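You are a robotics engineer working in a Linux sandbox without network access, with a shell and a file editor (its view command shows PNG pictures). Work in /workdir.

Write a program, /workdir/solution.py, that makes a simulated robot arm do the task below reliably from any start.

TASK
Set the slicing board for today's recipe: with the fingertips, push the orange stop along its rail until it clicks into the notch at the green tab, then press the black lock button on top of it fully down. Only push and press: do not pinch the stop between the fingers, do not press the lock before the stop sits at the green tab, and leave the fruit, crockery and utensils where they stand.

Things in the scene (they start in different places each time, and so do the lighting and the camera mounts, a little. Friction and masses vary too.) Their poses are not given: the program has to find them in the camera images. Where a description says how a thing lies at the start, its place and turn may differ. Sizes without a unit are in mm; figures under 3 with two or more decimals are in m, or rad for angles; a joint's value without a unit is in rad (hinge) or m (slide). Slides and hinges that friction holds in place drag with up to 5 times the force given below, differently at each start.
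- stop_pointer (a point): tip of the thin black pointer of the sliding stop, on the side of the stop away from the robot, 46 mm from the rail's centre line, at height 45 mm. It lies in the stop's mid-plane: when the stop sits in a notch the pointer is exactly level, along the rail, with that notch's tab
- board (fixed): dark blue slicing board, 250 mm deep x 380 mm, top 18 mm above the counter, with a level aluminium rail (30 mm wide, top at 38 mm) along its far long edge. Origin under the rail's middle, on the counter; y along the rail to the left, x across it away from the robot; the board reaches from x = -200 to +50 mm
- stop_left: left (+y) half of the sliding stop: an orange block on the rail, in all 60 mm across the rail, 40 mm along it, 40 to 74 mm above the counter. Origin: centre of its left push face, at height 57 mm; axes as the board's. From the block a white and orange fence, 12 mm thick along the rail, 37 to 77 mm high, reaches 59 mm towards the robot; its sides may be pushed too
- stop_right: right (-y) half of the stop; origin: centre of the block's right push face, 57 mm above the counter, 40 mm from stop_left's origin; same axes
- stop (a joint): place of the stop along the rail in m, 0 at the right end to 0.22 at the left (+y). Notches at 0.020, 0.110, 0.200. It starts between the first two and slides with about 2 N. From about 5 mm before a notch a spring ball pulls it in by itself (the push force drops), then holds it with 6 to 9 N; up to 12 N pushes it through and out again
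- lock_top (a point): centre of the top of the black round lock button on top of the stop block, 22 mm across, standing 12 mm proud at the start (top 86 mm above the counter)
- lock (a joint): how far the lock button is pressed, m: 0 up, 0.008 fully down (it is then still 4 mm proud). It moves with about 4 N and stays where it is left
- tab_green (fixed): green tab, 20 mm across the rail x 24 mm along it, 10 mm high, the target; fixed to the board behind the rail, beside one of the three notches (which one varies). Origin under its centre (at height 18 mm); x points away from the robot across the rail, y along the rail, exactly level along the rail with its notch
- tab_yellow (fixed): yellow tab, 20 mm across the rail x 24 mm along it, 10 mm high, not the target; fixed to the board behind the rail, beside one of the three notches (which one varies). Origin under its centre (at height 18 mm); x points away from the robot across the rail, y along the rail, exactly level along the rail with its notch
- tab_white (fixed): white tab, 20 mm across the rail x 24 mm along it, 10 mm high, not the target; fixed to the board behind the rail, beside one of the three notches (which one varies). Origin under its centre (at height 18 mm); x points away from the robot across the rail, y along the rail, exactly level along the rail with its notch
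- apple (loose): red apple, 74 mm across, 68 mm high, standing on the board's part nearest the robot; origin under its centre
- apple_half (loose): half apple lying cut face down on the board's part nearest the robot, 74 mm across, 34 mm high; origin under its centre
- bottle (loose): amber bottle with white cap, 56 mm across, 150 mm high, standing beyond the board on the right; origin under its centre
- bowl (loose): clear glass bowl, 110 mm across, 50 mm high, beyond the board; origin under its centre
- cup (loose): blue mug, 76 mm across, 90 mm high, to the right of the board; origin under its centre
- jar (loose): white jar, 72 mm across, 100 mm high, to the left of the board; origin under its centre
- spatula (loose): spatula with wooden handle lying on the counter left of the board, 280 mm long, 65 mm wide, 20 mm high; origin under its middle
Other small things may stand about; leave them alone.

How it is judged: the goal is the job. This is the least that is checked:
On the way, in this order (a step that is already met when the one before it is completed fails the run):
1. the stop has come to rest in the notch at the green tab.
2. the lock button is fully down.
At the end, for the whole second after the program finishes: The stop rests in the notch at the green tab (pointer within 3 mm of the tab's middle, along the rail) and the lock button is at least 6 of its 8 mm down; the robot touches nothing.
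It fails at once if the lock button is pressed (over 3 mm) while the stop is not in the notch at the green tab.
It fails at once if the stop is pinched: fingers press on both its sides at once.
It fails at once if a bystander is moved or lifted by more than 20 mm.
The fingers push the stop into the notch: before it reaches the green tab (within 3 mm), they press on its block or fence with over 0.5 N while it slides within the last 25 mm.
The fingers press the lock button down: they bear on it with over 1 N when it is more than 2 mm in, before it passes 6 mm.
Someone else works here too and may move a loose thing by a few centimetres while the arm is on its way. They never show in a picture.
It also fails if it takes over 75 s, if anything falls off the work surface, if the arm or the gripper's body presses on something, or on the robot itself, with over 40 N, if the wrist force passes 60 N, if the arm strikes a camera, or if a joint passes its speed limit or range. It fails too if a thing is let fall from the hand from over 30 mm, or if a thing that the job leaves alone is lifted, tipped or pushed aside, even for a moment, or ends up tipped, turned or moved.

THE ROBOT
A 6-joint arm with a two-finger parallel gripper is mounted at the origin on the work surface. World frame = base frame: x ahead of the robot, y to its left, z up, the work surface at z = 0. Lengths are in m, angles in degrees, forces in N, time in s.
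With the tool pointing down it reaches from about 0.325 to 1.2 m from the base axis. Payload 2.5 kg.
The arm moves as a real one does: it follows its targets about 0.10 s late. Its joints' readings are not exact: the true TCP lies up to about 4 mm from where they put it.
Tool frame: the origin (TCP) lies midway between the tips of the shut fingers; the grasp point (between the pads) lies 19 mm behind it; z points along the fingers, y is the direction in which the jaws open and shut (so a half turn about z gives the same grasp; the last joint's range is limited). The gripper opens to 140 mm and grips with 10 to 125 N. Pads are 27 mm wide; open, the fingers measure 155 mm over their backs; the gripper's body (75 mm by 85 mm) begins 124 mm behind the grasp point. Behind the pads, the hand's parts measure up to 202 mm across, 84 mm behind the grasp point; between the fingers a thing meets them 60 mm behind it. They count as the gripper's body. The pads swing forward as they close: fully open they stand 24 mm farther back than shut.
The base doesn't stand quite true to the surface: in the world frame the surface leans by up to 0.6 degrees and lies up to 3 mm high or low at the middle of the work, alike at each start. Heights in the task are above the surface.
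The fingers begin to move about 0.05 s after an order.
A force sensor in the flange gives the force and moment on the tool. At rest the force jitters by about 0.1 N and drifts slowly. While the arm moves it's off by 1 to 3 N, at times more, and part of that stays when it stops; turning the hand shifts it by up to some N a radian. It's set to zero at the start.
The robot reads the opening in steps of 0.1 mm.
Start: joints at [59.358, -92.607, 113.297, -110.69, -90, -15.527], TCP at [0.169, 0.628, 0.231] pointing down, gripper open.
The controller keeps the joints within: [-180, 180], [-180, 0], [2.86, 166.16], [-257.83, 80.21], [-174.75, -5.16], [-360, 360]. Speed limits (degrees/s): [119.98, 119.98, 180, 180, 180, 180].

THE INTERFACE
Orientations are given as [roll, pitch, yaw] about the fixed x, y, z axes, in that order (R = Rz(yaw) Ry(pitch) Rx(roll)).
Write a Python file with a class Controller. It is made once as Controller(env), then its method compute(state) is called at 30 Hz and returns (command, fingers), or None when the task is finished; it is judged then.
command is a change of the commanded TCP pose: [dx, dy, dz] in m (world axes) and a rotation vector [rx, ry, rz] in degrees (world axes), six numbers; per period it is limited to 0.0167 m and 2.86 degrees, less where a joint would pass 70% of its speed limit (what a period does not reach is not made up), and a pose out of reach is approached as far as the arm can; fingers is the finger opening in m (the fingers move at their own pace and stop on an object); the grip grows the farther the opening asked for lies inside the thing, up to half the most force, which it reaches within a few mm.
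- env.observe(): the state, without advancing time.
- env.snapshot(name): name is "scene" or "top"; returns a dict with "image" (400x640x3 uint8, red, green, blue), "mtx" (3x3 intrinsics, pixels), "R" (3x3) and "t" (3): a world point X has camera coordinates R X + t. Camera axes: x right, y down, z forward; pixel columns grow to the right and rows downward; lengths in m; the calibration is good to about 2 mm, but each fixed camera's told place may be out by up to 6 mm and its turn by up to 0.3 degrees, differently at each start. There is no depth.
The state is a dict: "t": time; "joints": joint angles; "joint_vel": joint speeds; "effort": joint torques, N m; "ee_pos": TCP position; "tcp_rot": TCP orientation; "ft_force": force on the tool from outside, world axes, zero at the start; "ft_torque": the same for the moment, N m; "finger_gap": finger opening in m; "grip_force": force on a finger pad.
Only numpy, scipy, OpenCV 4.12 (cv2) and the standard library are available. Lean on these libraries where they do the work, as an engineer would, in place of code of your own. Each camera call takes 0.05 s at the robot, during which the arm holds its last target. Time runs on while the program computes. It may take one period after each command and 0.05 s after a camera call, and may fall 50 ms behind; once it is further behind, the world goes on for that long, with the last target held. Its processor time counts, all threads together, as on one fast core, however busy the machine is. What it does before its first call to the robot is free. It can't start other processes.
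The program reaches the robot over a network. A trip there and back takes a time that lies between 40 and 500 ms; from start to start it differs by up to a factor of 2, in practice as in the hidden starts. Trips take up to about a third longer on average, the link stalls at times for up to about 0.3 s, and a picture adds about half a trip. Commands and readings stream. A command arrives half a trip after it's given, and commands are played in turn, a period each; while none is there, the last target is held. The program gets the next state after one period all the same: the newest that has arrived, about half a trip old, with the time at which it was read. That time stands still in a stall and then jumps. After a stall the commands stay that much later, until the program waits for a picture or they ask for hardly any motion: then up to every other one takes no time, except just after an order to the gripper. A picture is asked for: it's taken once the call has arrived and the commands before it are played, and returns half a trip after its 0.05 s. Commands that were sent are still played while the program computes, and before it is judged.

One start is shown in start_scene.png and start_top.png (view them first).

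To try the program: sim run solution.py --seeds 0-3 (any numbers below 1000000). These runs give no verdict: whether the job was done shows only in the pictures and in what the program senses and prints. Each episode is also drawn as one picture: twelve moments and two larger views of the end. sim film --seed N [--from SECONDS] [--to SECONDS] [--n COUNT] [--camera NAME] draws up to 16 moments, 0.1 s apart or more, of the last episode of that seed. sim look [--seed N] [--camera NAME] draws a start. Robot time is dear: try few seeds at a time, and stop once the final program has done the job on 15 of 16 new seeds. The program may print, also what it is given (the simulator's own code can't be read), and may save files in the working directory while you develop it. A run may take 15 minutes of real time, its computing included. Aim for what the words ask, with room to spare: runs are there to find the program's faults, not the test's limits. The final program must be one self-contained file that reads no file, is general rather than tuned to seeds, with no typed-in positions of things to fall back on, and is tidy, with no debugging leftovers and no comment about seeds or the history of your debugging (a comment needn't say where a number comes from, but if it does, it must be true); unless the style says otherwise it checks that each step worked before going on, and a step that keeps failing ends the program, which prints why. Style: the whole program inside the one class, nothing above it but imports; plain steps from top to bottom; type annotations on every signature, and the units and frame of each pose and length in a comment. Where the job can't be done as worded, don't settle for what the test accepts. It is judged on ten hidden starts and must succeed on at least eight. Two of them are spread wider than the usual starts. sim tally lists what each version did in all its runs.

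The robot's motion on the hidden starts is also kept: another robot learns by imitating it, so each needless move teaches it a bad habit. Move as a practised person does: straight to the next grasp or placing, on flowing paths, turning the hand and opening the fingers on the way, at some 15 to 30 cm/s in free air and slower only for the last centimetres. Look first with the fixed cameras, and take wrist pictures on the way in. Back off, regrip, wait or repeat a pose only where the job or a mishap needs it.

View /workdir/start_scene.png

View /workdir/start_top.png

```bash
cd /workdir; ls -la; sim --help; sim run --help; sim look --help; sim film --help; nproc; python3 -c "import cv2, scipy, sys; print(cv2.__version__, scipy.__version__, sys.version)"
```

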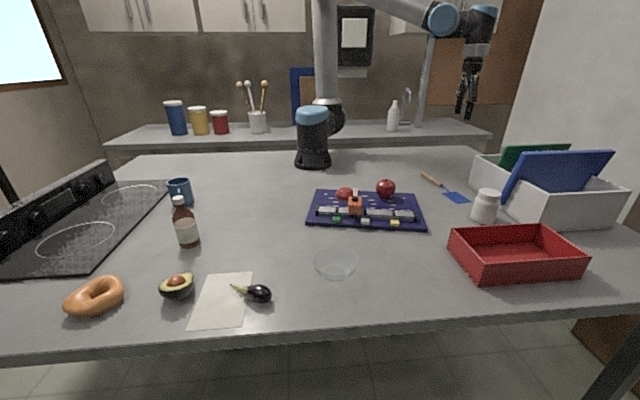

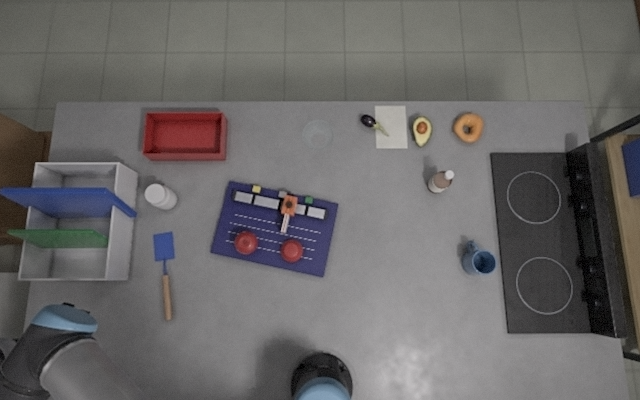

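```text
total 720
drwxr-xr-x  3 agent agent   4096 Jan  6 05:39 .
drwxr-xr-x 23 root  root    4096 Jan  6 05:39 ..
drwxr-xr-x  2 agent agent   4096 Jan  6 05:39 pics
-rw-r--r--  1 agent agent 390519 Jan  1  1970 start_scene.png
-rw-r--r--  1 agent agent 329772 Jan  1  1970 start_top.png
usage: sim [-h] {run,look,film,tally} ...

positional arguments:
  {run,look,film,tally}

options:
  -h, --help            show this help message and exit
usage: sim run [-h] [--seeds SEEDS] [--film] program

positional arguments:
  program

options:
  -h, --help     show this help message and exit
  --seeds SEEDS
  --film
usage: sim look [-h] [--seed SEED] [--camera CAMERA]

options:
  -h, --help       show this help message and exit
  --seed SEED
  --camera CAMERA
usage: sim film [-h] [--seed SEED] [--from START] [--to STOP] [--n N]
                [--camera CAMERA]

options:
  -h, --help       show this help message and exit
  --seed SEED
  --from START
  --to STOP
  --n N
  --camera CAMERA
4
4.12.0 1.16.1 3.13.15 (main, Aug  5 2026, 12:25:43) [GCC 15.3.0]
```

```bash
cd /workdir; ls pics; for s in 1 2; do time sim look --seed $s --camera top; done; sim look --seed 1; ls pics; sim tally
```

```bash
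cd /workdir; python3 -c "
import cv2
a=cv2.imread('start_top.png')[165:290,195:355]; b=cv2.imread('start_scene.png')[160:250,290:450]
import numpy as np
cv2.imwrite('z.png',np.vstack([cv2.resize(a,None,fx=7,fy=7,interpolation=cv2.INTER_CUBIC),cv2.resize(b,None,fx=7,fy=7,interpolation=cv2.INTER_CUBIC)]))"
```

View /workdir/z.png

```text
picture: /workdir/pics/look_1.png
picture: /workdir/pics/look_2.png
picture: /workdir/pics/look_3.png
look_1.png
look_2.png
look_3.png
no runs yet

real	0m2.143s
user	0m0.024s
sys	0m0.008s

real	0m2.189s
user	0m0.030s
sys	0m0.000s
```

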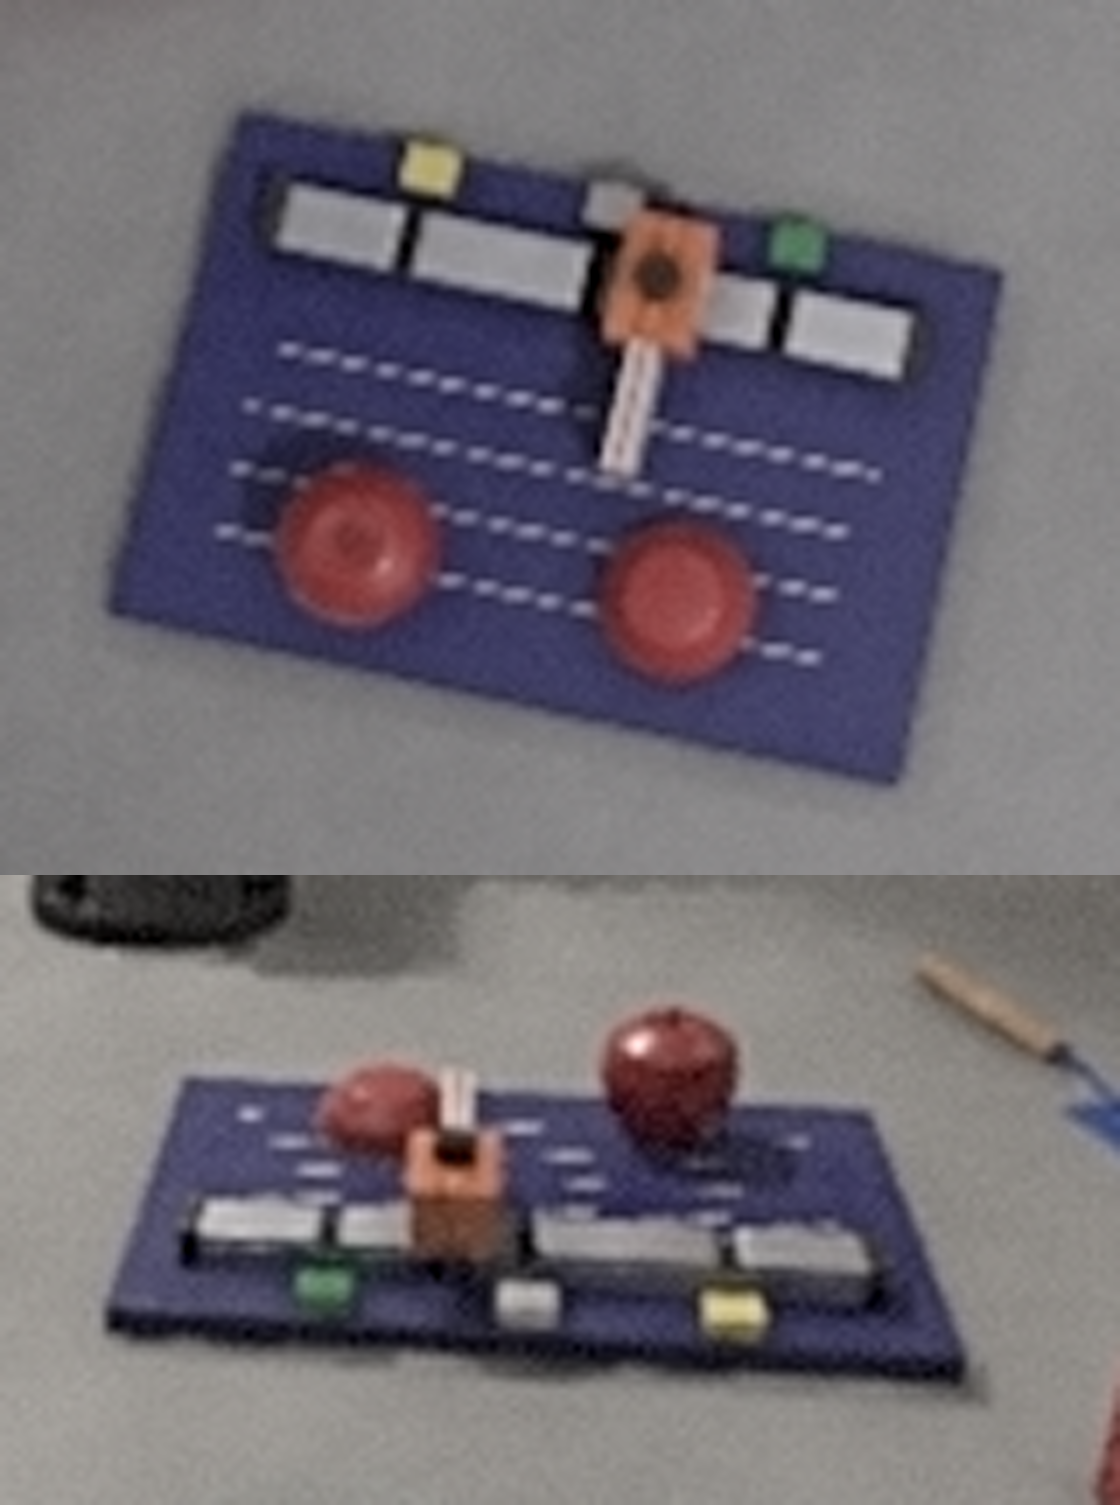

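```bash
cd /workdir; mkdir -p data; cat > cap.py <<'E'
import numpy as np, pickle, glob
class Controller:
    def __init__(self, env):
        s=env.observe(); print(s)
        d={}
        for n in ("top","scene"):
            d[n]=env.snapshot(n); print(n, env.observe()['t'], d[n]['mtx'].round(1).tolist(), (-d[n]['R'].T@d[n]['t']).round(4), d[n]['R'].round(3).tolist())
        import time
        pickle.dump(d,open('/workdir/data/c%d.pkl'%len(glob.glob('/workdir/data/c*.pkl')),'wb'))
    def compute(self, s): return None
E
time sim run cap.py --seeds 0-5; ls data pics
```

View /workdir/pics/look_3.png

```text
seed 0: ran (1.95 s)
  peaks (forces smoothed over 0.04 s; joint_speed as a share of its limit): {'wrist_N': 0.02, 'joint_speed': 0.0}
  printed:
    {'t': 0.0, 'joints': array([  59.35801307,  -92.60739343,  113.29746348, -110.68956019,
            -90.00021852,  -15.52822508]), 'joint_vel': array([ 0.09496596, -0.04012168, -0.18096821, -0.06686055, -0.13656417,
           -0.00312454]), 'effort': array([-2.14087477e-01, -3.98968266e+01, -4.46691954e+01, -4.27707324e+00,
           -1.43272864e-02,  2.17859148e-03]), 'ee_pos': array([0.16949635, 0.62751723, 0.23120674]), 'tcp_rot': array([1.79999926e+02, 5.49746646e-04, 7.48862382e+01]), 'ft_force': array([0., 0., 0.]), 'ft_torque': array([-3.07194935e-05, -4.32233088e-04,  2.61462290e-04]), 'grip_force': 0.0, 'finger_gap': 0.139986}
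    top 0.225 [[373.7, 0.0, 315.9], [0.0, 373.7, 200.9], [0.0, 0.0, 1.0]] [ 3.2540e-01 -5.0000e-04  1.2505e+00] [[-0.025, -1.0, -0.004], [-0.979, 0.025, -0.2], [0.2, -0.001, -0.98]]
    scene 0.5667 [[275.6, 0.0, 323.0], [0.0, 275.6, 199.1], [0.0, 0.0, 1.0]] [ 1.3027 -0.0755  0.4972] [[0.113, 0.994, 0.007], [0.49, -0.049, -0.87], [-0.864, 0.102, -0.492]]
seed 1: ran (1.96 s)
  peaks (forces smoothed over 0.04 s; joint_speed as a share of its limit): {'wrist_N': 0.02, 'joint_speed': 0.0}
  printed:
    {'t': 0.0, 'joints': array([  59.35851588,  -92.60693263,  113.29676227, -110.69006068,
            -90.00007648,  -15.52689513]), 'joint_vel': array([-0.01880472,  0.04007872, -0.15670288, -0.00523531,  0.1800241 ,
            0.14042792]), 'effort': array([-2.12915234e-01, -3.99039151e+01, -4.46665199e+01, -4.27627045e+00,
           -8.35379785e-03,  5.05026582e-03]), 'ee_pos': array([0.16949539, 0.62752815, 0.23121075]), 'tcp_rot': array([ 1.79999864e+02, -2.02136085e-04,  7.48854110e+01]), 'ft_force': array([0., 0., 0.]), 'ft_torque': array([0.00500983, 0.00333969, 0.00188776]), 'grip_force': 0.0, 'finger_gap': 0.139986}
    top 0.2333 [[373.7, 0.0, 315.9], [0.0, 373.7, 200.9], [0.0, 0.0, 1.0]] [0.308  0.0101 1.2716] [[-0.04, -0.999, -0.011], [-0.977, 0.041, -0.208], [0.208, 0.002, -0.978]]
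    scene 0.5583 [[275.6, 0.0, 323.0], [0.0, 275.6, 199.1], [0.0, 0.0, 1.0]] [ 1.3054 -0.0969  0.4588] [[0.151, 0.989, 0.01], [0.457, -0.061, -0.887], [-0.877, 0.138, -0.461]]
seed 2: ran (1.92 s)
  peaks (forces smoothed over 0.04 s; joint_speed as a share of its limit): {'wrist_N': 0.02, 'joint_speed': 0.0}
  printed:
    {'t': 0.0, 'joints': array([  59.35919265,  -92.60691542,  113.29708566, -110.68960708,
            -90.00062353,  -15.52649174]), 'joint_vel': array([-0.03932116, -0.06264038,  0.08841008,  0.06097176,  0.10030576,
           -0.12409823]), 'effort': array([-2.14068058e-01, -3.99086801e+01, -4.46694067e+01, -4.27718100e+00,
           -1.38367829e-02, -3.87758707e-03]), 'ee_pos': array([0.16948787, 0.62752323, 0.23120592]), 'tcp_rot': array([1.79999550e+02, 7.09508944e-04, 7.48856844e+01]), 'ft_force': array([0., 0., 0.]), 'ft_torque': array([-7.69065326e-05,  7.27818450e-04,  5.48843127e-04]), 'grip_force': 0.0, 'finger_gap': 0.139986}
    top 0.2167 [[373.7, 0.0, 315.9], [0.0, 373.7, 200.9], [0.0, 0.0, 1.0]] [0.3194 0.027  1.2769] [[-0.101, -0.995, 0.001], [-0.974, 0.099, -0.205], [0.204, -0.022, -0.979]]
    scene 0.5333 [[275.6, 0.0, 323.0], [0.0, 275.6, 199.1], [0.0, 0.0, 1.0]] [ 1.322  -0.0693  0.4829] [[0.099, 0.995, -0.019], [0.48, -0.065, -0.875], [-0.872, 0.078, -0.484]]
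seed 3: ran (2.13 s)
  peaks (forces smoothed over 0.04 s; joint_speed as a share of its limit): {'wrist_N': 0.02, 'joint_speed': 0.0}
  printed:
    {'t': 0.0, 'joints': array([  59.35870499,  -92.60700589,  113.29658346, -110.68966422,
            -89.99939976,  -15.52716006]), 'joint_vel': array([-0.06641539,  0.0932786 ,  0.00179297,  0.09372151, -0.0318843 ,
           -0.08546274]), 'effort': array([-2.18592438e-01, -3.99166858e+01, -4.46706245e+01, -4.27111635e+00,
           -1.12858970e-02, -7.58893846e-04]), 'ee_pos': array([0.16948924, 0.62753019, 0.23121277]), 'tcp_rot': array([-1.79999445e+02, -2.44175933e-04,  7.48858651e+01]), 'ft_force': array([0., 0., 0.]), 'ft_torque': array([-0.00394396,  0.00061773,  0.00300658]), 'grip_force': 0.0, 'finger_gap': 0.139986}
    top 0.2917 [[373.7, 0.0, 315.9], [0.0, 373.7, 200.9], [0.0, 0.0, 1.0]] [0.3325 0.0102 1.2777] [[0.023, -1.0, -0.007], [-0.984, -0.021, -0.175], [0.175, 0.011, -0.984]]
    scene 0.7083 [[275.6, 0.0, 323.0], [0.0, 275.6, 199.1], [0.0, 0.0, 1.0]] [ 1.3212 -0.0848  0.4841] [[0.115, 0.993, -0.006], [0.482, -0.061, -0.874], [-0.868, 0.097, -0.486]]
seed 4: ran (2.07 s)
  peaks (forces smoothed over 0.04 s; joint_speed as a share of its limit): {'wrist_N': 0.02, 'joint_speed': 0.0}
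  printed:
    {'t': 0.0, 'joints': array([  59.35863437,  -92.60691146,  113.29694367, -110.68926105,
            -89.9999716 ,  -15.52719434]), 'joint_vel': array([-0.00528558,  0.05003546, -0.06300782, -0.07182535, -0.07531792,
            0.03601067]), 'effort': array([-2.15010790e-01, -3.99128744e+01, -4.46706487e+01, -4.27503731e+00,
           -1.86711568e-02, -2.94180088e-03]), 'ee_pos': array([0.16949006, 0.62752299, 0.23120678]), 'tcp_rot': array([-1.79999766e+02,  7.35408060e-04,  7.48858287e+01]), 'ft_force': array([0., 0., 0.]), 'ft_torque': array([ 0.00069963, -0.00130854,  0.00612331]), 'grip_force': 0.0, 'finger_gap': 0.139986}
    top 0.275 [[373.7, 0.0, 315.9], [0.0, 373.7, 200.9], [0.0, 0.0, 1.0]] [ 0.309  -0.0031  1.275 ] [[0.085, -0.996, 0.002], [-0.974, -0.084, -0.209], [0.209, 0.016, -0.978]]
    scene 0.6583 [[275.6, 0.0, 323.0], [0.0, 275.6, 199.1], [0.0, 0.0, 1.0]] [ 1.3188 -0.0597  0.4838] [[0.117, 0.993, -0.008], [0.457, -0.061, -0.888], [-0.882, 0.1, -0.461]]
seed 5: ran (2.11 s)
  peaks (forces smoothed over 0.04 s; joint_speed as a share of its limit): {'wrist_N': 0.02, 'joint_speed': 0.0}
  printed:
    {'t': 0.0, 'joints': array([  59.35874287,  -92.60744461,  113.29681293, -110.69043099,
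            -89.99987608,  -15.52782612]), 'joint_vel': array([ 0.05740088,  0.18470937, -0.09642066, -0.14522941,  0.05132268,
           -0.00571131]), 'effort': array([-2.14476089e-01, -3.99227819e+01, -4.46760631e+01, -4.27254578e+00,
           -2.01220156e-02,  2.53299717e-03]), 'ee_pos': array([0.16949252, 0.62753066, 0.23121655]), 'tcp_rot': array([ 1.79999835e+02, -1.05705650e-03,  7.48865690e+01]), 'ft_force': array([0., 0., 0.]), 'ft_torque': array([-0.00589302, -0.00207264, -0.00050276]), 'grip_force': 0.0, 'finger_gap': 0.139986}
    top 0.2583 [[373.7, 0.0, 315.9], [0.0, 373.7, 200.9], [0.0, 0.0, 1.0]] [0.3179 0.0219 1.2627] [[-0.105, -0.995, -0.004], [-0.975, 0.103, -0.197], [0.197, -0.017, -0.98]]
    scene 0.6917 [[275.6, 0.0, 323.0], [0.0, 275.6, 199.1], [0.0, 0.0, 1.0]] [ 1.309  -0.0877  0.483 ] [[0.115, 0.993, 0.02], [0.474, -0.037, -0.88], [-0.873, 0.11, -0.475]]
6 run
data:
c0.pkl
c1.pkl
c2.pkl
c3.pkl
c4.pkl
c5.pkl

pics:
look_1.png
look_2.png
look_3.png

real	0m8.114s
user	0m0.025s
sys	0m0.007s
```

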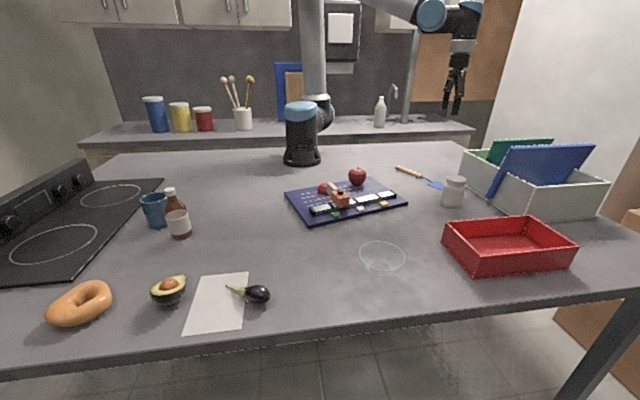

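```bash
cd /workdir; cat > crops.py <<'E'
import pickle,cv2,numpy as np
T=[];S=[]
for i in range(6):
    d=pickle.load(open(f'data/c{i}.pkl','rb'))
    im=d['top']['image']; h=cv2.cvtColor(im,cv2.COLOR_RGB2HSV)
    m=cv2.inRange(h,(112,70,30),(135,255,255)); m[:,:150]=0;m[:,500:]=0
    n,l,st,c=cv2.connectedComponentsWithStats(m); k=1+st[1:,4].argmax(); x,y=c[k].astype(int)
    T.append(cv2.resize(im[y-70:y+70,x-80:x+80,::-1],None,fx=4,fy=4,interpolation=cv2.INTER_CUBIC))
    c_=d['top'];X=c_['R'].T@np.linalg.solve(c_['mtx'],[x,y,1]);C=-c_['R'].T@c_['t'];P=C-X*C[2]/X[2];print(P)
    s=d['scene'];p=s['mtx']@(s['R']@P+s['t']);x,y=(p[:2]/p[2]).astype(int)
    S.append(cv2.resize(s['image'][y-40:y+40,x-80:x+80,::-1],None,fx=4,fy=4,interpolation=cv2.INTER_CUBIC))
cv2.imwrite('z.png',np.vstack([np.hstack(T[:3]),np.hstack(S[:3]),np.hstack(T[3:]),np.hstack(S[3:])]))
E
python3 crops.py
```

View /workdir/z.png

```text
[ 0.57106535 -0.03199964  0.        ]
[0.42601649 0.12088331 0.        ]
[ 0.41011295 -0.04153256  0.        ]
[0.41699799 0.04824098 0.        ]
[0.49424438 0.16527593 0.        ]
[0.53788177 0.10093006 0.        ]
```

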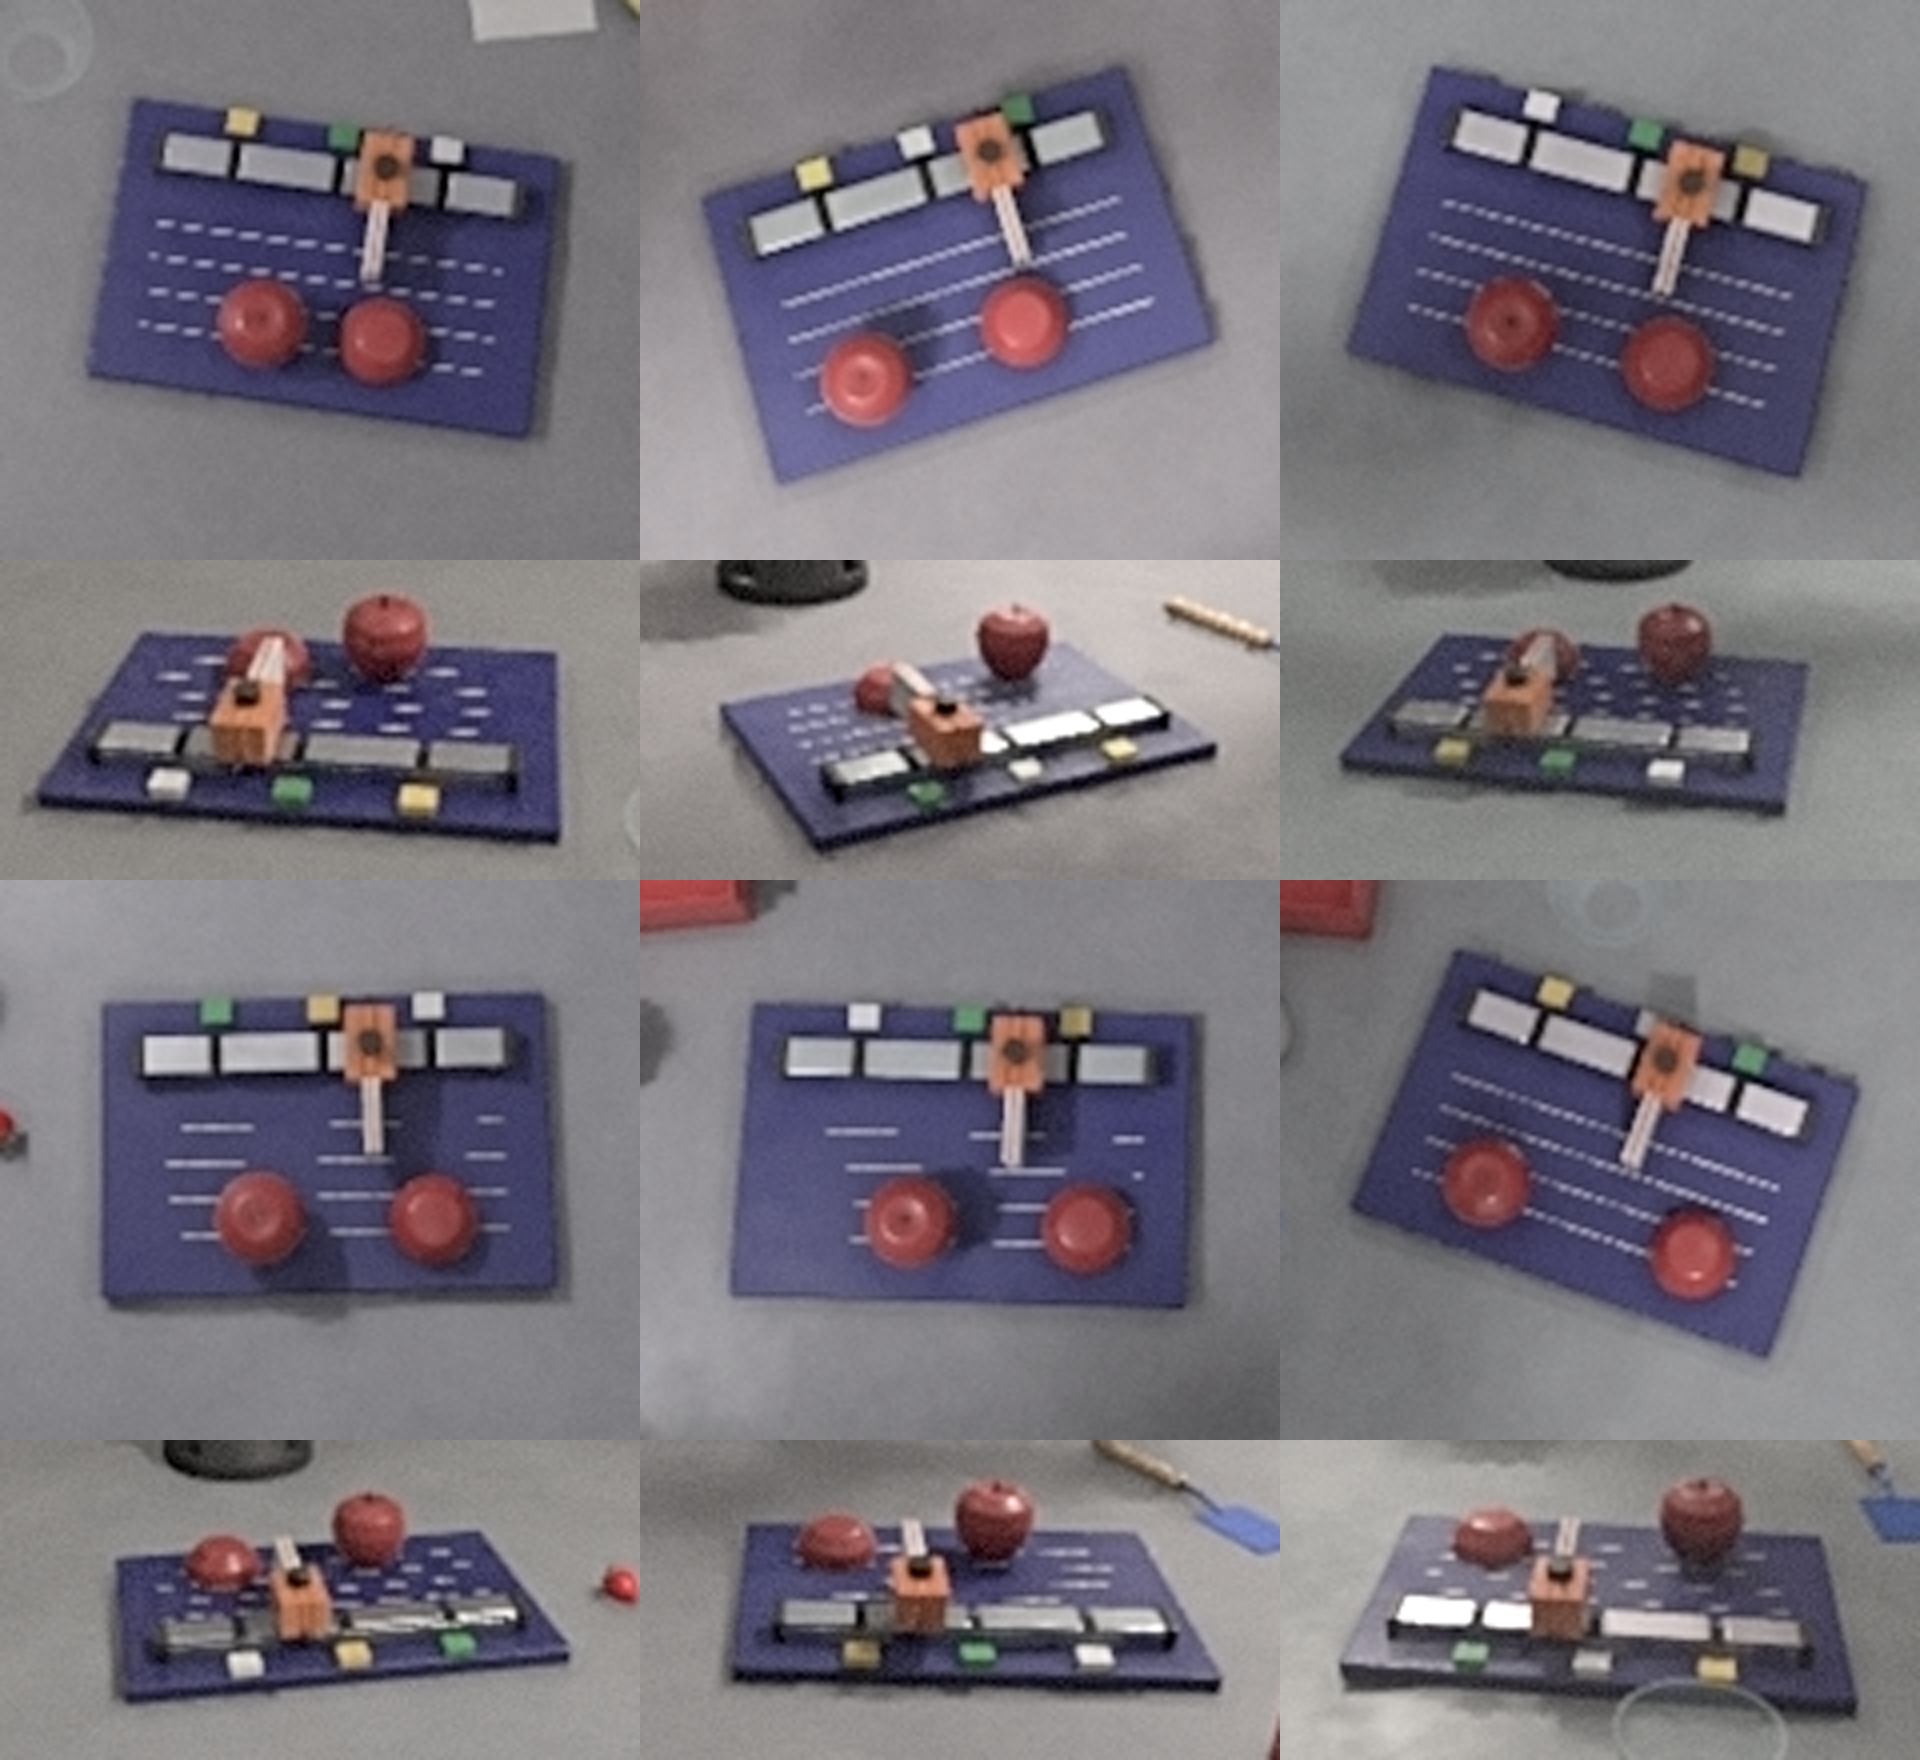

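```bash
cd /workdir; cat > v.py <<'E'
import pickle,cv2,numpy as np
from scipy.optimize import least_squares
from scipy.ndimage import map_coordinates
def proj(c,P):
    p=(P@c['R'].T+c['t'])@c['mtx'].T; return p[...,:2]/p[...,2:]
def back(c,uv,z):
    C=-c['R'].T@c['t']; d=np.c_[uv,np.ones(len(uv))]@np.linalg.inv(c['mtx']).T@c['R']
    return C+d*((z-C[2])/d[:,2:])
def b2w(b,P):
    c,s=np.cos(b[2]),np.sin(b[2]); return P@np.array([[c,s,0],[-s,c,0],[0,0,1]])+[b[0],b[1],0]
def ortho(c,b,z,xr,yr,res=.0005):
    X,Y=np.meshgrid(np.arange(xr[1],xr[0],-res),np.arange(yr[1],yr[0],-res),indexing='ij')
    uv=proj(c,b2w(b,np.stack([X,Y,X*0+z],-1))).astype(np.float32)
    return cv2.remap(c['image'],uv[...,0],uv[...,1],cv2.INTER_CUBIC)
def board(c):
    im=cv2.GaussianBlur(c['image'].astype(np.float32),(0,0),0.8)
    bl=(im[...,2]-im[...,:2].max(2))/(im.sum(2)+30)
    m=(bl>0.06).astype(np.uint8)
    for k in cv2.findContours(m,cv2.RETR_EXTERNAL,cv2.CHAIN_APPROX_NONE)[0]:
        if cv2.contourArea(k)<1000: continue
        P=back(c,k[:,0].astype(float),.014)[:,:2].astype(np.float32)
        (x,y),(w,h),a=cv2.minAreaRect(P)
        if w>h: w,h,a=h,w,a+90
        a=(a+90)%180-90
        print('  ',np.round([x,y,w,h,a],4))
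        if abs(w-.25)<.02 and abs(h-.38)<.02:
            a=np.radians(a); r=np.array([x+.075*np.cos(a),y+.075*np.sin(a),a])
    return r
if __name__=='__main__':
  rows=[]
  for i in range(6):
    d=pickle.load(open(f'data/c{i}.pkl','rb')); b=board(d['top'])
    r=[]
    for c,z in((d['top'],.038),(d['scene'],.038)):
        o=ortho(c,b,z,(-.06,.08),(-.2,.2))[...,::-1].copy()
        for y in(-.09,0,.09): cv2.line(o,(int((.2-y)*2000),0),(int((.2-y)*2000),280),(0,0,255),1)
        cv2.line(o,(0,160),(800,160),(0,0,255),1); r.append(o)
    rows.append(np.hstack(r))
  cv2.imwrite('z.png',np.vstack(rows))
E
python3 v.py
```

View /workdir/z.png

```text
   [0.5864 0.8477 0.1142 0.4619 0.2206]
   [  0.5822  -0.038    0.2516   0.3821 -14.0662]
   [ 0.7135 -1.1094  0.1391  0.2516 74.1422]
   [ 0.5749  0.8575  0.1091  0.4678 -0.0493]
   [ 0.4352  0.1247  0.2483  0.3795 15.2586]
   [ 0.6955 -1.0757  0.0931  0.2328 77.6536]
   [  0.4218  -0.0485   0.2507   0.3795 -16.7237]
   [ 0.5845  0.844   0.1118  0.4578 -0.3905]
   [ 7.00900e-01 -1.07940e+00  7.86000e-02  2.22800e-01  7.87737e+01]
   [0.4308 0.0435 0.2513 0.381  2.9804]
   [ 0.5812  0.8426  0.102   0.4634 -1.0522]
   [ 0.58    0.8421  0.1128  0.4596 -0.113 ]
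   [ 0.4999  0.1593  0.2493  0.3805 -7.7605]
   [ 0.6999 -1.0948  0.1257  0.2401 74.3442]
   [ 0.5776  0.8429  0.1064  0.4624 -0.6398]
   [  0.5481   0.0965   0.2504   0.3781 -14.3607]
```

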